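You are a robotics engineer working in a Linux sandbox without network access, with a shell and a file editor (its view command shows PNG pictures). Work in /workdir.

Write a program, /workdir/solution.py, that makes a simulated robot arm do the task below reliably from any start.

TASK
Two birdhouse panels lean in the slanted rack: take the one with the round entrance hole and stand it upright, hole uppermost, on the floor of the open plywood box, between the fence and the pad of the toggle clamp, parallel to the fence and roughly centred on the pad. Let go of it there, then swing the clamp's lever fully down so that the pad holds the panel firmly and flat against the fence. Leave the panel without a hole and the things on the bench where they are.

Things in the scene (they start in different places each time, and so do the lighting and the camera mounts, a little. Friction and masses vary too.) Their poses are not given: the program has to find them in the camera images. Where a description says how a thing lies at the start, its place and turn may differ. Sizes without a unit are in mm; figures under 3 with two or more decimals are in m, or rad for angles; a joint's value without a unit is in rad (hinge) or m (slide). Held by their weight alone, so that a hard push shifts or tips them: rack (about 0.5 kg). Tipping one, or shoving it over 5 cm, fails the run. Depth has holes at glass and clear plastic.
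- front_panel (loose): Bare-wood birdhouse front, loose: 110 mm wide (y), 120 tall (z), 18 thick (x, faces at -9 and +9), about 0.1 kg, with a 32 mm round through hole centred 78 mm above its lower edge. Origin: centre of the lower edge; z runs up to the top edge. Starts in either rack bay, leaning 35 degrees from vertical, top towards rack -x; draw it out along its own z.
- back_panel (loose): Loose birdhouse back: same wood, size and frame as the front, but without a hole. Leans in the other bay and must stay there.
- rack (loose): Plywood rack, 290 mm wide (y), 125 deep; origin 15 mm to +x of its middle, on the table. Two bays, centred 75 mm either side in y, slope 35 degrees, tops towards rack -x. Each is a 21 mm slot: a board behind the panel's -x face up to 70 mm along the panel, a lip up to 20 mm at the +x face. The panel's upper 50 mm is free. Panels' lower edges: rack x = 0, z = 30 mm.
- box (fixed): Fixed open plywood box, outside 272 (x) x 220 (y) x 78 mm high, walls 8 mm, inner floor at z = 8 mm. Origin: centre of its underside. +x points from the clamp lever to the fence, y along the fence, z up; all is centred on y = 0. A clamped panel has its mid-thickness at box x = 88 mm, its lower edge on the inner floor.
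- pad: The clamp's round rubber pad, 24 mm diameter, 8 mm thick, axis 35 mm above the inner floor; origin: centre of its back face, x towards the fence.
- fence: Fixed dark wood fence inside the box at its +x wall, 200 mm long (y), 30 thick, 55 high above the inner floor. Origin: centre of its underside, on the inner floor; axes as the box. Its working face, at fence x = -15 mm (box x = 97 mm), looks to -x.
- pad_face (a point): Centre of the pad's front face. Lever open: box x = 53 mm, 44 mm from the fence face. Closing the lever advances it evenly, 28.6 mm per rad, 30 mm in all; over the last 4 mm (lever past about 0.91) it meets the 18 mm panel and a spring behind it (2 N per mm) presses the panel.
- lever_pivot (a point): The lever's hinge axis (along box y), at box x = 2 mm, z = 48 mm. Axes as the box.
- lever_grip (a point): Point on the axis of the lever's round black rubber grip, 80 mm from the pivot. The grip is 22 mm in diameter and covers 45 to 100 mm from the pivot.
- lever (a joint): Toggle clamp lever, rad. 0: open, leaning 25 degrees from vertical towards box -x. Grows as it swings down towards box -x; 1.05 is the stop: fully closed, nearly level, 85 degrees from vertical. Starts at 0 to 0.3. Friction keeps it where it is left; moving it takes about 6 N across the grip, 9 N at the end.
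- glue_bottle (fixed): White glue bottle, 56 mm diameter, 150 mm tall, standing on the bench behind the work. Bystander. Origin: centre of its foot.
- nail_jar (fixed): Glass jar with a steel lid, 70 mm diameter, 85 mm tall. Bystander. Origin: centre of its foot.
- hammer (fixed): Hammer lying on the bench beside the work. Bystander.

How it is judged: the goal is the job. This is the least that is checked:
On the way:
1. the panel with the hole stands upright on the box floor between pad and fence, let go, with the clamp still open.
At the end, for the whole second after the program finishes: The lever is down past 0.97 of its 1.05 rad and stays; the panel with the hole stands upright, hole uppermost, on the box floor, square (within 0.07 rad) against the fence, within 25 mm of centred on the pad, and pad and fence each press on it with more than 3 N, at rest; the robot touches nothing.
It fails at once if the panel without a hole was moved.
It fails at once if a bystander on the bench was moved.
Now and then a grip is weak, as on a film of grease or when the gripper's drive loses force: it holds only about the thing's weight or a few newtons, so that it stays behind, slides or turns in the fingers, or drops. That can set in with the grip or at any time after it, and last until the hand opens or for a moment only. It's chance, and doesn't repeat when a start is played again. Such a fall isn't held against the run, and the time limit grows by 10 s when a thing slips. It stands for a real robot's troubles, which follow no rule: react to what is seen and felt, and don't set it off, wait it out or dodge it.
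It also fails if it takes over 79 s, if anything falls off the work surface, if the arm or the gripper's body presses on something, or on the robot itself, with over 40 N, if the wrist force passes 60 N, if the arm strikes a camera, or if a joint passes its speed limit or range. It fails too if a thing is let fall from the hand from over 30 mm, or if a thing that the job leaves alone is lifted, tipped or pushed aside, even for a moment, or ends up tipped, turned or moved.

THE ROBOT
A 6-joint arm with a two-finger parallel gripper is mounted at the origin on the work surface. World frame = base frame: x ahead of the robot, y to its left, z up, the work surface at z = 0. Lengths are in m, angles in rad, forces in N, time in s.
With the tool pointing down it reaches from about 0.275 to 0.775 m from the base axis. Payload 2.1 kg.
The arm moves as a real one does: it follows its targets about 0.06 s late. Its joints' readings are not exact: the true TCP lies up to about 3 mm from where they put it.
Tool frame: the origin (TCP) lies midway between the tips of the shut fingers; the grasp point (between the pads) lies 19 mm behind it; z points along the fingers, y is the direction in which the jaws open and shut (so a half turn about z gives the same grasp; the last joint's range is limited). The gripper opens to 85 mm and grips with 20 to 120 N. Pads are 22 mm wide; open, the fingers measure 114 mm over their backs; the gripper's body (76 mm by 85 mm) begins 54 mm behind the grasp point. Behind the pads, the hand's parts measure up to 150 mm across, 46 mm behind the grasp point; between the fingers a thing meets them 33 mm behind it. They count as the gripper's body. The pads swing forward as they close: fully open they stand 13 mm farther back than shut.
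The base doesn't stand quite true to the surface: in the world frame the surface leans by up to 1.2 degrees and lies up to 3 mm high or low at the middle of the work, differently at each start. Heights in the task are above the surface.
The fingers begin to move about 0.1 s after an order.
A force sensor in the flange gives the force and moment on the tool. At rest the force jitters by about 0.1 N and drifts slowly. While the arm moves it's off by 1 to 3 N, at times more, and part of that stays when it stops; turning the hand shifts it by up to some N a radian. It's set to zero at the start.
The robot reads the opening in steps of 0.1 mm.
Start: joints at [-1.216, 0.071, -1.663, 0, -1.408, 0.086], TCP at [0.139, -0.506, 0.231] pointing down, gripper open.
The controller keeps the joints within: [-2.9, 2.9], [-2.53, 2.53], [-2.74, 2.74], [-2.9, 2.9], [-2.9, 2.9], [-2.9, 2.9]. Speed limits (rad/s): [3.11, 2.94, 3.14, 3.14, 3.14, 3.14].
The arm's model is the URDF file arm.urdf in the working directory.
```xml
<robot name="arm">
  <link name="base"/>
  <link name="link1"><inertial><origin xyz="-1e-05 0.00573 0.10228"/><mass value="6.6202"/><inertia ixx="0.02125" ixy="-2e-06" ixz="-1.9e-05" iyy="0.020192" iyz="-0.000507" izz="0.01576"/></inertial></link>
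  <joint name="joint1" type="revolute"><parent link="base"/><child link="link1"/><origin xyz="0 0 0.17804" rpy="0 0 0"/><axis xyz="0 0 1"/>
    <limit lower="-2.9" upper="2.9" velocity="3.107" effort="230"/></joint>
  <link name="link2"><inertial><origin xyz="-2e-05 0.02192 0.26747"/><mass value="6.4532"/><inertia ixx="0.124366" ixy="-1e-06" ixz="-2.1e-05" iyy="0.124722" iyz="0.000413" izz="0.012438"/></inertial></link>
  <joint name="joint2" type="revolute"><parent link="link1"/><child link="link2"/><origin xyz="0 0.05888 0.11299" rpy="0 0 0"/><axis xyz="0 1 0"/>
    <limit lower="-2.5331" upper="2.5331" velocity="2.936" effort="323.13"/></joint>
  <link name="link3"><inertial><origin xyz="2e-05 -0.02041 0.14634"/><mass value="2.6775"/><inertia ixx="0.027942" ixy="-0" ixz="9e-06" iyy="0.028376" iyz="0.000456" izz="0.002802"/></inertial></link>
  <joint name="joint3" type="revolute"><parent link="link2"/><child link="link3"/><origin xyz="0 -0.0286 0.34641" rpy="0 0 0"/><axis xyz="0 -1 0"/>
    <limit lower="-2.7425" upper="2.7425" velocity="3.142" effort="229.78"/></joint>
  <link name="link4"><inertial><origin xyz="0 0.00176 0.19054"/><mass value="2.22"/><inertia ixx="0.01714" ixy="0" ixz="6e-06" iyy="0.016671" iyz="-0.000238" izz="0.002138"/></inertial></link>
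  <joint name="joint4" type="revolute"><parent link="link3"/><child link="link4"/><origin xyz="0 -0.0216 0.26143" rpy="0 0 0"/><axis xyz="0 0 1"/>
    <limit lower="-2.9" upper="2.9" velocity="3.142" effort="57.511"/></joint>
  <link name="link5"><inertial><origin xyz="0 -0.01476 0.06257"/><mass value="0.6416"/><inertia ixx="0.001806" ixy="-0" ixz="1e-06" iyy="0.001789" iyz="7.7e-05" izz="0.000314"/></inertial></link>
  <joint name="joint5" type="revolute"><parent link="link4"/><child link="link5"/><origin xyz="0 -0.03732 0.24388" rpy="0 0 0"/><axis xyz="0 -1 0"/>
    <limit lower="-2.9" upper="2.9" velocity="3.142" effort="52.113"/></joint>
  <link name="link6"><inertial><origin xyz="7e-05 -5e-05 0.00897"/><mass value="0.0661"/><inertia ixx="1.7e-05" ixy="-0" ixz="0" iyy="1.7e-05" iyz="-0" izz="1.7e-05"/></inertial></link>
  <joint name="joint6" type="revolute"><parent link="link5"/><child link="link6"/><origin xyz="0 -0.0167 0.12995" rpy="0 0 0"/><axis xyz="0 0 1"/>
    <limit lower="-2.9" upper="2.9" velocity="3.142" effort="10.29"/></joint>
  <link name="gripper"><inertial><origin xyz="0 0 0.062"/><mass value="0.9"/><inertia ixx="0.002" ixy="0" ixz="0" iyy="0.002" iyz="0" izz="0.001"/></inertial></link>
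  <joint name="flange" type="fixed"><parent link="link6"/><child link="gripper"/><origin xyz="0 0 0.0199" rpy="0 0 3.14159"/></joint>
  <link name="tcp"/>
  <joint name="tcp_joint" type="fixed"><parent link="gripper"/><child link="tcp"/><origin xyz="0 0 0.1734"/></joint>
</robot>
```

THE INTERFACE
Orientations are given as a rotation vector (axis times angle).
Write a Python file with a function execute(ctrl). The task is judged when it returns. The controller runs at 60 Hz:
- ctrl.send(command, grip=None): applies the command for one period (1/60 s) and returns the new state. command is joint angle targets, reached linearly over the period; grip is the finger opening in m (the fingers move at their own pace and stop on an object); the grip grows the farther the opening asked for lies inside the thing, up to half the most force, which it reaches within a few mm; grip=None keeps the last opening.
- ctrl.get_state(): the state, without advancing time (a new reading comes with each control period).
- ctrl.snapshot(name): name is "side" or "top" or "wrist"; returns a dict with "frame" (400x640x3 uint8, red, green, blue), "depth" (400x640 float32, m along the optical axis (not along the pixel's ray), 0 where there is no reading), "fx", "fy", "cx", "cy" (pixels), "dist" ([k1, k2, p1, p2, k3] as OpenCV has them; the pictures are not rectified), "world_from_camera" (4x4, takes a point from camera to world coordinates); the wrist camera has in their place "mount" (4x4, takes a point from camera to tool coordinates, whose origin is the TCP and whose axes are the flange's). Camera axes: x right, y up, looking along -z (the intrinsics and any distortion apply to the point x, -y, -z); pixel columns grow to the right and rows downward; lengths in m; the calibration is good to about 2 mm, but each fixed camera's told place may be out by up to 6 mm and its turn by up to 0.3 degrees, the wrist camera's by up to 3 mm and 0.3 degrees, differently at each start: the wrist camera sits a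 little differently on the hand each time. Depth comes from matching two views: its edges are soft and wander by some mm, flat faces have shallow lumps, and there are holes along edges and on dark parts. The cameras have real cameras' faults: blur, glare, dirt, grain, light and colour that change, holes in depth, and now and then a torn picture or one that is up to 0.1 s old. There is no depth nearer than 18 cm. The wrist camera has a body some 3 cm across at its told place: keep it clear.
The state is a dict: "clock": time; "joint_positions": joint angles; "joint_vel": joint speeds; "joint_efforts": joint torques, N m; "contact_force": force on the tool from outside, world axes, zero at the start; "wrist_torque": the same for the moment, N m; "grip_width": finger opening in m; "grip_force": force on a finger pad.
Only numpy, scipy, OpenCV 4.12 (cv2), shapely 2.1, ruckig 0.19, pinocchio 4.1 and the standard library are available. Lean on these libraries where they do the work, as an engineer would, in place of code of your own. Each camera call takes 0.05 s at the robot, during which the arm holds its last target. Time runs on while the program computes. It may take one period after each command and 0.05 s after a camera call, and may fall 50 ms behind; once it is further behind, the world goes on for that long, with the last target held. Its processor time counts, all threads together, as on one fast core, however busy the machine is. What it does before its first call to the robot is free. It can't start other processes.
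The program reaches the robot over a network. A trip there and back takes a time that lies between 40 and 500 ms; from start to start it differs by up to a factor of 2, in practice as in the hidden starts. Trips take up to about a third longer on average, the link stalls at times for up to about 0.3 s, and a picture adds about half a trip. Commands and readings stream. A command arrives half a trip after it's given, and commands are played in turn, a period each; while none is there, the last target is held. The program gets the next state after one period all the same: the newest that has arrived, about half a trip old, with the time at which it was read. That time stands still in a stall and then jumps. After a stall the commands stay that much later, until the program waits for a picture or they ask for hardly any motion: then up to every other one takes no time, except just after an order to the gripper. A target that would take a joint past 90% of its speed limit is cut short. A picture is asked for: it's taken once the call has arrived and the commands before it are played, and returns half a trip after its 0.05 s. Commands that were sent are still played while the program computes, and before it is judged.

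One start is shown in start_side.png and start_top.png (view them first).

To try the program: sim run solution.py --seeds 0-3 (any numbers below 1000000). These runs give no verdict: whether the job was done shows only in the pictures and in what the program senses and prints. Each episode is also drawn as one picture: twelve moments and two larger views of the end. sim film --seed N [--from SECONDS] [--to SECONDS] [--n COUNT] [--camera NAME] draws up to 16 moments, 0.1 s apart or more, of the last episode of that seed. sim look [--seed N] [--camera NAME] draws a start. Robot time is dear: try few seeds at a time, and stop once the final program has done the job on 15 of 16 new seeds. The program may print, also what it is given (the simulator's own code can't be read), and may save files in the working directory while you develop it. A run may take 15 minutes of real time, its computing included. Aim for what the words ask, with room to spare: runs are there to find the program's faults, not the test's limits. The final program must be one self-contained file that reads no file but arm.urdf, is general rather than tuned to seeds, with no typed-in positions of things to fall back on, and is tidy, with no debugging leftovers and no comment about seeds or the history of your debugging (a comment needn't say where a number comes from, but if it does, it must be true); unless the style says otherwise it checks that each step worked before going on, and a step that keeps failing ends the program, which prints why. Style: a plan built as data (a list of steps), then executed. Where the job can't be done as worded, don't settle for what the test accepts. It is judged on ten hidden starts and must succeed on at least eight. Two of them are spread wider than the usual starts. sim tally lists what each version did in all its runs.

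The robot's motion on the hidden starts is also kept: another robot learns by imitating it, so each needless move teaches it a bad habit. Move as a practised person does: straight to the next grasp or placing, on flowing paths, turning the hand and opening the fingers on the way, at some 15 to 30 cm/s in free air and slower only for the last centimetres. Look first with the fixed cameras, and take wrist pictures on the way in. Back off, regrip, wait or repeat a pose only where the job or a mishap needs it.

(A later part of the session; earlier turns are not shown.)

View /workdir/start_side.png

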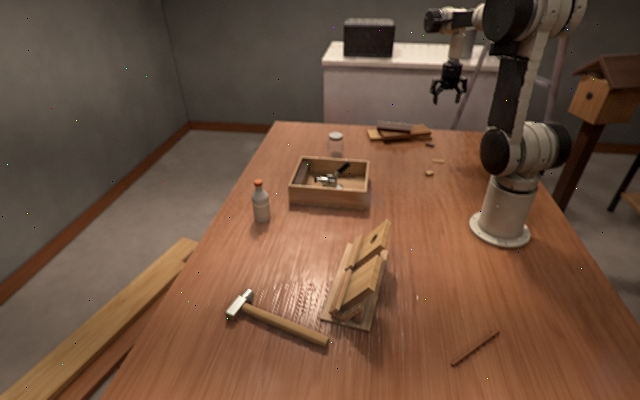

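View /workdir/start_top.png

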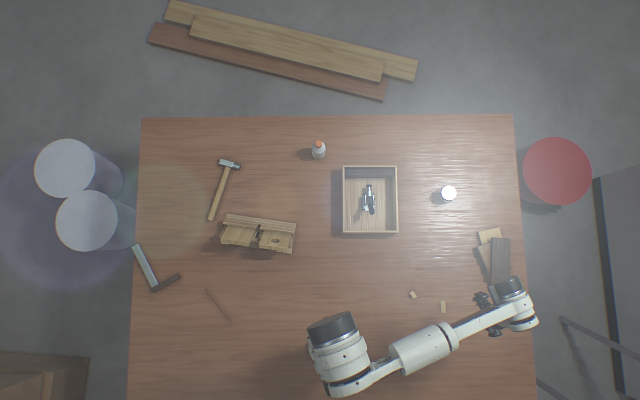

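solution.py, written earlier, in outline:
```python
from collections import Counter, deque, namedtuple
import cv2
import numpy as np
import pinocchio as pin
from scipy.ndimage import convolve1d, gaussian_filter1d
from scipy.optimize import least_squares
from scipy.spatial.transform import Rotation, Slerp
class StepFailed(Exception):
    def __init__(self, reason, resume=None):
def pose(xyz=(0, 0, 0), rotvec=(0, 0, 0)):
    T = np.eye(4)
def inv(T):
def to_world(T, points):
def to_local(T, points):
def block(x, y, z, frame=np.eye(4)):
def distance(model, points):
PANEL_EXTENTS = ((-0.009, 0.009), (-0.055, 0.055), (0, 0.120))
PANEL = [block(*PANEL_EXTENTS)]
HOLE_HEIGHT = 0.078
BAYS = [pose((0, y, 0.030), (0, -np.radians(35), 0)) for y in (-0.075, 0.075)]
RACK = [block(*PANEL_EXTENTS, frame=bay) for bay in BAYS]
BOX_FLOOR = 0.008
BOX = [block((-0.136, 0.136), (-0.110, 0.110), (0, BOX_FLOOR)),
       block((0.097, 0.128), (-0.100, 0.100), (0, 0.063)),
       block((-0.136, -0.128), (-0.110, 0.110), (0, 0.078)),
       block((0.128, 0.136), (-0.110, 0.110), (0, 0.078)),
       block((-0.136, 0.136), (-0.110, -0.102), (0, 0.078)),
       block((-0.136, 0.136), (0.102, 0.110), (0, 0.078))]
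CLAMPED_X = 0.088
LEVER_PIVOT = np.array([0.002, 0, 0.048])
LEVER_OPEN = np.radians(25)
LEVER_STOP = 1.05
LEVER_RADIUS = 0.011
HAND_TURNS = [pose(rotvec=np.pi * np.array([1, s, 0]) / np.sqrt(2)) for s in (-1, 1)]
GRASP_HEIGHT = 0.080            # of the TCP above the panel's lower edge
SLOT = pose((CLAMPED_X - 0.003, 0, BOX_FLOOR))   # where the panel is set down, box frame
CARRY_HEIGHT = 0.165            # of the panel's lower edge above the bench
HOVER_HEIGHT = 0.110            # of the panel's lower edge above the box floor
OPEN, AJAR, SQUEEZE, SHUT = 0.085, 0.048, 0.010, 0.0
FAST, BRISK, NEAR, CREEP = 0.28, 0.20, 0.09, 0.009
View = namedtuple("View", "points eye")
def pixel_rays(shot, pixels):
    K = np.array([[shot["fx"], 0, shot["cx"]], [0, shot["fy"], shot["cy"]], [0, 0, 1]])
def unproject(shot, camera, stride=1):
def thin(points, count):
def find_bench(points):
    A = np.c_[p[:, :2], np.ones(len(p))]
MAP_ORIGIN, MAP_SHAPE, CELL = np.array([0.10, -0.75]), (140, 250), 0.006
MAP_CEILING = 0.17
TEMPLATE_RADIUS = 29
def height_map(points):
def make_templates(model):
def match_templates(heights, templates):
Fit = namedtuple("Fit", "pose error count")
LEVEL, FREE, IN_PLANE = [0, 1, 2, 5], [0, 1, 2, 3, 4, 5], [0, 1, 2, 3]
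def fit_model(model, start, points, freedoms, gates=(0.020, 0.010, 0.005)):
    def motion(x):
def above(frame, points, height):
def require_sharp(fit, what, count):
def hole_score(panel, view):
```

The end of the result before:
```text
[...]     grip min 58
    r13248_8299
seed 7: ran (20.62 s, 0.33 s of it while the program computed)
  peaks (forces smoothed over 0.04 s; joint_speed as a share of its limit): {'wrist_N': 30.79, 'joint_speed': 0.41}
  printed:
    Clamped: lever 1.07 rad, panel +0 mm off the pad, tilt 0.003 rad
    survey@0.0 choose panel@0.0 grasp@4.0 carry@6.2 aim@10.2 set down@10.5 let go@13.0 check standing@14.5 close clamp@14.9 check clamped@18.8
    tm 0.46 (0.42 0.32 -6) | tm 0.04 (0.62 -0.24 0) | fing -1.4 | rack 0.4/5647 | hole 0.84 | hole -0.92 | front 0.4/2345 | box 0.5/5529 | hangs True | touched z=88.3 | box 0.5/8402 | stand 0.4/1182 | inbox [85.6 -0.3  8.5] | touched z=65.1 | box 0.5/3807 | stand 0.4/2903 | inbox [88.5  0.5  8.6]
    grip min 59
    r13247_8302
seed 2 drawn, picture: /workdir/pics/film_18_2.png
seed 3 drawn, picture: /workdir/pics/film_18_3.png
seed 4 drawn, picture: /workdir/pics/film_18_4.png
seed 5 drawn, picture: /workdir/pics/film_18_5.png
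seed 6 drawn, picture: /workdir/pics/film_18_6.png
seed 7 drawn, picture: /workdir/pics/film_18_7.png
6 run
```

View /workdir/pics/film_18_2.png

```bash
cd /workdir; cat > lg.py <<'E'
import sys,pickle;from solution import *
np.set_printoptions(suppress=True,linewidth=200,precision=1)
class C:
    def get_state(s):return dict(joint_positions=np.zeros(6),contact_force=np.zeros(3))
R=Robot(C())
if __name__=='__main__':
  o=pickle.load(open('d/%s.pkl'%sys.argv[1],'rb'));k=int(sys.argv[2]);tags=sys.argv[3:]
  for i,(t,q,g,s) in enumerate(o['log']):
    if t in tags and i%k==0:
        F=o['rack'] if t in('grasp','carry') else o['box']
        print(t,round(s['clock'],2),to_local(F,R.forward(q)[:3,3])*1000,to_local(F,R.forward(s['joint_positions'])[:3,3])*1000,s['contact_force']@F[:3,:3],round(s['grip_width']*1000,1),round(s['grip_force']))
E
python3 lg.py r13233_7336 8 grasp carry "set down"; python3 lg.py r13248_8299 8 "close clamp"
```

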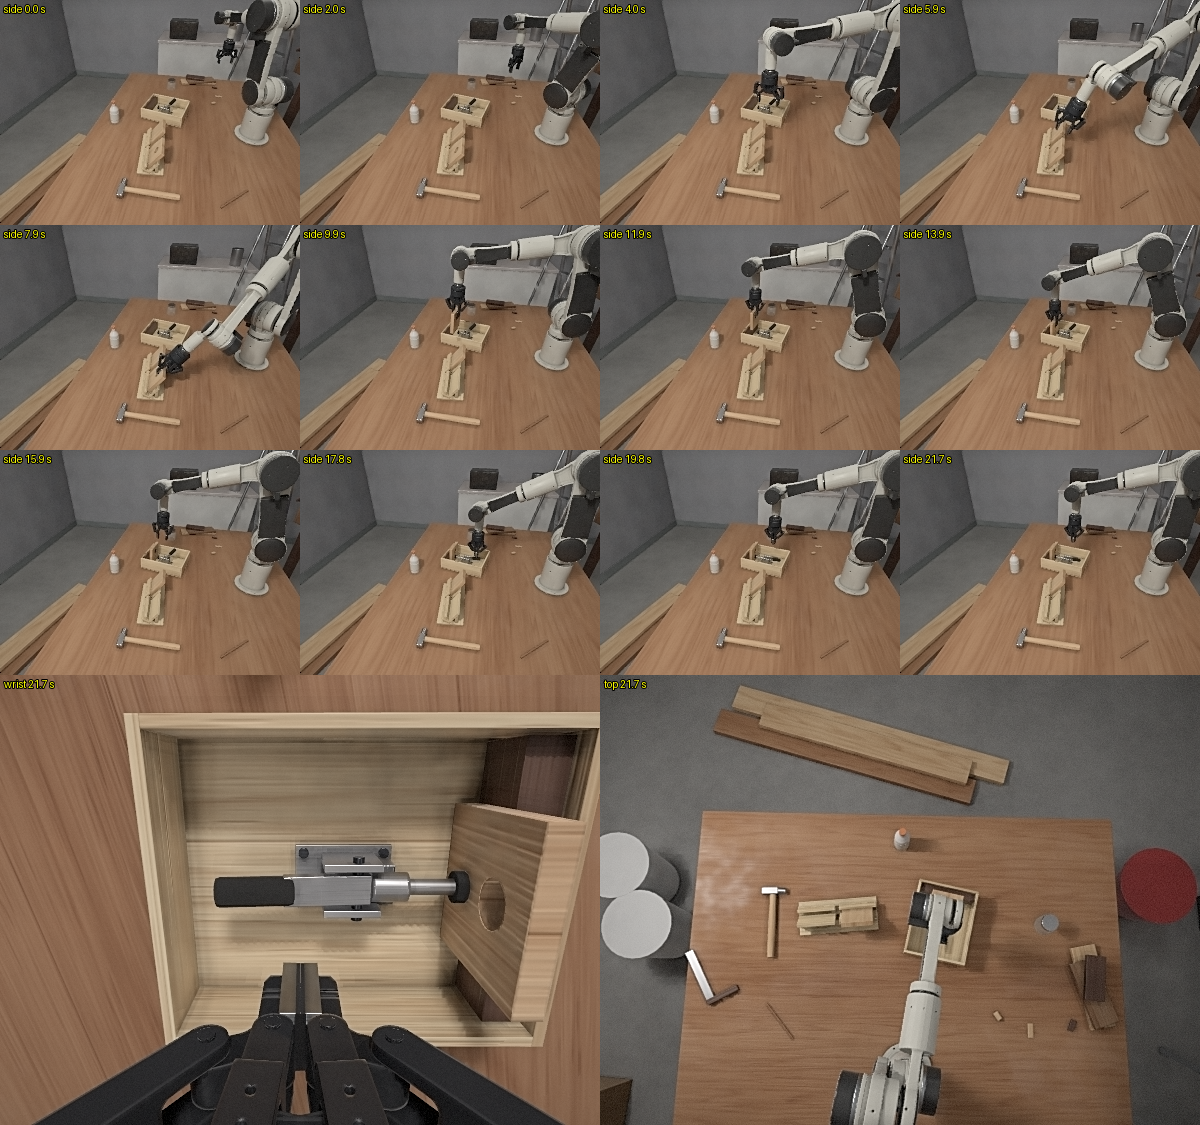

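```text
grasp 5.12 [-25.1   7.2 244.3] [-24.8   6.7 245.2] [-2.5  1.2 -0.2] 85.0 0
grasp 5.25 [-28.6  11.7 238.1] [-24.8   6.7 244.9] [-2.5  1.6  0. ] 85.0 0
grasp 5.37 [-37.4  22.5 222.6] [-24.5   7.2 243.6] [-2.7  2.1  0.2] 71.6 0
grasp 5.5 [-48.7  35.6 203.3] [-26.3  10.2 237.5] [-2.8  1.1  0.8] 52.3 0
grasp 5.65 [-59.8  48.5 184.1] [-36.5  21.7 219.9] [-2.4  2.  -0.8] 48.0 0
grasp 5.77 [-70.3  61.1 166.5] [-47.6  33.8 204.9] [-2.2  0.2  1.4] 48.0 0
grasp 5.9 [-76.7  71.9 151.1] [-59.   47.3 186.8] [-2.4  0.3  0.1] 48.0 0
grasp 6.02 [-73.5  76.8 136.3] [-68.7  58.7 170.9] [-3.2  1.8 -1.1] 48.0 0
grasp 6.18 [-64.1  77.3 121.8] [-78.6  73.4 151. ] [-3.9  3.1 -1. ] 48.0 0
grasp 6.28 [-55.7  77.3 109.7] [-77.1  77.8 141.5] [-3.5  0.  -0.9] 48.0 0
grasp 6.45 [-49.5  77.2 100.7] [-64.9  77.8 121. ] [-2.4  1.7 -0.1] 48.0 0
grasp 6.58 [-46.4  77.2  96.2] [-56.5  76.9 109. ] [-2.2  1.4 -2. ] 48.0 0
grasp 6.7 [-45.9  77.2  95.5] [-50.2  76.9 100.7] [-2.   1.8 -1.6] 48.0 0
grasp 6.84 [-45.9  77.2  95.5] [-46.7  76.8  95.6] [-2.3  1.8 -0.5] 48.0 0
grasp 6.96 [-45.9  77.2  95.5] [-46.1  77.1  95.4] [-2.7  2.2 -0.4] 48.0 0
grasp 7.1 [-45.9  77.2  95.5] [-46.   77.2  95.5] [-3.2  1.9 -0.6] 40.9 0
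grasp 7.25 [-45.9  77.2  95.5] [-46.   77.2  95.6] [-4.1  1.8 -0.9] 18.5 0
carry 7.38 [-46.   77.2  95.6] [-45.9  77.3  95.7] [-3.1  1.8 -0.9] 17.4 59
carry 7.48 [-47.4  77.2  97.7] [-45.9  77.3  95.7] [-3.4  2.  -1. ] 17.4 59
carry 7.64 [-52.2  77.2 104.7] [-45.9  77.3  95.9] [-3.   1.8 -1.5] 17.4 59
carry 7.76 [-60.5  77.3 116.7] [-46.7  77.2  97.9] [-3.3  1.7 -2.3] 17.4 59
carry 7.92 [-70.8  77.2 132.1] [-53.4  76.9 106.3] [-2.6  1.2 -2.1] 17.4 59
carry 8.04 [-77.2  75.3 150.6] [-61.6  77.3 118.8] [-2.5  2.9 -1.8] 17.4 59
carry 8.18 [-75.4  71.  173.5] [-71.5  77.5 134.1] [-2.9  1.3 -2.2] 17.4 59
carry 8.32 [-70.2  66.6 198.6] [-79.4  75.1 153.3] [-3.4  1.8 -2.5] 17.4 59
carry 8.44 [-64.7  60.2 222.4] [-77.3  72.1 176.3] [-2.1 -0.2 -2. ] 17.4 59
carry 8.57 [-58.8  42.  237.1] [-72.1  68.  198.9] [-2.3  1.  -2.9] 17.4 59
carry 8.71 [-52.3   9.5 240.8] [-65.2  61.7 224.7] [-1.9  2.2 -2.7] 17.4 59
carry 8.84 [-45.7 -27.1 241.4] [-59.   44.4 239. ] [-3.8  2.6  0.5] 17.4 59
carry 8.97 [-39.2 -63.8 241.9] [-52.9  11.3 241.8] [-2.3  1.8 -0.8] 17.4 59
carry 9.12 [ -32.7 -100.5  242.4] [-46.3 -28.6 242.7] [-2.3  1.5 -0.4] 17.4 59
carry 9.22 [ -26.1 -137.1  243. ] [-40.8 -58.4 243.8] [-1.1  1.9 -3.9] 17.4 59
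carry 9.38 [ -19.6 -173.8  243.5] [ -33.  -101.9  244.4] [-3.1  2.  -0.4] 17.4 59
carry 9.48 [ -13.  -210.5  244.1] [ -28.  -129.4  244.7] [-2.8  2.7 -1.9] 17.4 59
carry 9.61 [  -6.6 -246.8  244.2] [ -21.8 -163.8  245.3] [-2.3  0.6 -1.3] 17.4 59
carry 9.78 [  -1.6 -279.5  241.1] [ -13.1 -212.   246. ] [-3.3  0.4 -0.8] 17.4 59
carry 9.88 [   1.5 -306.5  233.2] [ -10.6 -224.5  243.9] [-2.6  4.1 -2.9] 17.4 59
carry 10.02 [   4.  -331.3  223.5] [  -5.  -254.3  246.7] [-3.   3.4  1.7] 17.4 59
carry 10.18 [   6.5 -356.   213.7] [   0.1 -292.6  238.3] [-1.8  1.8 -0.3] 17.4 59
carry 10.32 [   8.7 -379.   204.5] [   2.3 -318.9  228.7] [-1.9  1.8 -1.8] 17.4 59
carry 10.44 [   9.9 -392.7  199.1] [   4.8 -341.7  220.1] [-2.1  2.4 -0.7] 17.4 59
carry 10.57 [  10.2 -395.7  197.9] [   7.6 -366.9  209.9] [-1.9  2.6 -1.8] 17.4 59
set down 11.26 [ 86.8   8.8 197.3] [ 86.8   9.2 197.4] [-2.5  1.1 -0.6] 17.4 59
set down 11.38 [ 86.7   8.3 195.2] [ 86.8   9.2 197.4] [-2.5  1.  -0.9] 17.4 59
set down 11.53 [ 85.9   4.9 181.4] [ 86.9   9.2 197.4] [-2.6  1.  -1. ] 17.4 59
set down 11.66 [ 85.1   1.8 161.9] [ 88.    8.8 195.3] [-2.5  1.7  0.4] 17.4 59
set down 11.78 [ 85.    1.4 142. ] [ 86.7   5.3 181. ] [-2.4  1.2  1.1] 17.4 59
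set down 11.92 [ 85.    1.4 123.1] [ 84.8   1.4 159.1] [-2.6  1.3 -0. ] 17.4 59
set down 12.03 [ 85.    1.4 111.3] [ 84.8   1.  142.6] [-2.3  1.2 -1.4] 17.4 59
set down 12.16 [ 85.    1.4 103.2] [ 85.    0.9 124.7] [-2.6  2.  -1. ] 17.4 59
set down 12.33 [84.9  1.4 96.6] [ 84.6   1.2 108.7] [-2.   1.4 -0.5] 17.4 59
set down 12.43 [84.9  1.4 94.2] [ 85.2   1.4 103.8] [-2.7  1.  -0.5] 17.4 59
set down 12.58 [85.   1.4 93. ] [85.2  1.4 97.6] [-2.6  0.6 -1.2] 17.4 59
set down 12.72 [85.   1.4 91.8] [84.8  1.4 93.9] [-2.1  0.8 -0.1] 17.4 59
set down 12.83 [85.   1.4 90.6] [85.1  1.4 93.5] [-2.9  1.3  0.2] 17.4 59
set down 12.97 [85.   1.4 89.5] [85.1  1.4 92.3] [-2.9  1.1 -0.4] 17.4 59
set down 13.13 [85.   1.4 88.3] [85.   1.4 90.6] [-2.8  1.2 -0.4] 17.4 59
set down 13.24 [85.   1.4 87.1] [85.   1.4 89.6] [-3.1  1.1 -0.7] 17.4 59
set down 13.38 [85.   1.4 85.9] [85.   1.4 88.4] [-2.4  1.1 -0.6] 17.4 59
set down 13.53 [85.   1.4 84.7] [85.   1.4 87. ] [-3.2  1.4 -0.5] 17.4 59
set down 13.66 [85.   1.4 83.5] [85.   1.5 86. ] [-2.7  2.8  3.9] 17.4 59
close clamp 15.97 [ 34.5   1.1 178.5] [ 34.7   1.  178. ] [ 1.1 -0.1  0.2] 48.0 0
close clamp 16.09 [ 29.    1.  170.8] [ 34.7   1.  178. ] [ 1.  -0.  -0.1] 48.0 0
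close clamp 16.23 [ 19.1   0.9 157. ] [ 33.9   1.1 176.8] [ 1.2 -0.9  0.8] 34.7 0
close clamp 16.38 [  9.    0.8 143. ] [ 28.    1.1 168.1] [ 1.2 -1.  -0.1] 12.2 0
close clamp 16.51 [ -1.4   0.7 130.4] [ 19.4   1.  157.3] [0.9 0.2 0.5] 0.0 0
close clamp 16.62 [-12.6   0.7 124.8] [ 10.1   0.9 144.9] [ 2.  -2.1 -0.3] 0.0 0
close clamp 16.78 [-23.8   0.7 120.6] [ -2.4   0.8 129.4] [ 1.4 -1.1 -0.8] 0.0 0
close clamp 16.91 [-34.3   0.7 114.8] [-13.1   0.8 123.6] [1.6 0.1 0.6] 0.0 0
close clamp 17.0 [-43.8   0.7 107.5] [-20.1   0.7 122.1] [ 0.9 -1.5 -0.5] 0.0 0
close clamp 17.05 [-52.1   0.7  98.9] [-24.    0.7 120.9] [ 0.9 -1.4  0.3] 0.0 0
close clamp 17.31 [-59.1   0.6  89.2] [-39.4   0.6 112. ] [ 4.2 -0.4  2.8] -0.0 2
close clamp 17.43 [-64.3   0.6  79.1] [-42.7   0.6 108. ] [3.5 0.2 6.3] -0.0 3
close clamp 17.57 [-67.1   0.6  72.1] [-52.8   0.6  98.1] [ 1.9 -1.2  6.7] -0.0 3
close clamp 17.71 [-67.9   0.6  69.6] [-60.3   0.6  87.7] [-0.7 -1.2  7.4] 0.0 3
close clamp 17.83 [-68.1   0.6  68.4] [-65.3   0.6  78.3] [-1.5 -1.8  7. ] 0.0 3
close clamp 17.95 [-68.3   0.6  67.2] [-67.6   0.6  72.5] [-2.  -1.9  6.3] 0.0 3
close clamp 18.11 [-68.5   0.6  66. ] [-68.5   0.5  69.7] [-3.1 -2.4  7.3] 0.0 3
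close clamp 18.21 [-68.6   0.6  65.6] [-68.6   0.5  69. ] [-3.7 -1.8  8.4] 0.0 4
close clamp 18.37 [-68.8   0.6  64.9] [-69.    0.5  67.6] [-4.9 -1.9  9.1] 0.0 4
close clamp 18.49 [-69.    0.6  63.7] [-69.3   0.5  66.4] [-4.8 -2.   9.2] 0.0 4
close clamp 18.63 [-69.2   0.6  62.8] [-69.5   0.5  65.8] [-5.1 -2.2  9.5] 0.0 4
close clamp 18.77 [-69.4   0.6  61.8] [-69.8   0.5  64.5] [-4.8 -2.   9.7] 0.0 4
close clamp 18.89 [-69.7   0.6  60.6] [-70.    0.5  63.5] [-5.6 -2.4  9.3] 0.0 4
close clamp 19.04 [-69.8   0.6  59.9] [-70.2   0.5  62.6] [-7.2 -1.6 18.2] 0.0 9
close clamp 19.17 [-68.7   0.6  63.9] [-70.2   0.5  62.3] [-9.7 -0.4 27.9] 0.0 13
close clamp 19.31 [-63.4   0.6  84. ] [-70.2   0.4  62.2] [-11.7   0.9  35.1] 0.0 17
close clamp 19.43 [-56.7   0.6 109.8] [-69.7   0.5  64.4] [ 1.6 -1.1 -0.4] 0.0 0
close clamp 19.57 [-50.    0.6 135.6] [-64.1   0.2  85.4] [ 0.9 -0.6  1.1] 0.0 0
close clamp 19.69 [-43.6   0.7 160.7] [-57.7   0.2 108.5] [0.5 0.3 1.4] 0.0 0
close clamp 19.83 [-40.4   0.7 173.7] [-50.4   0.2 136.2] [ 1.2 -1.  -0.5] 0.0 0
```

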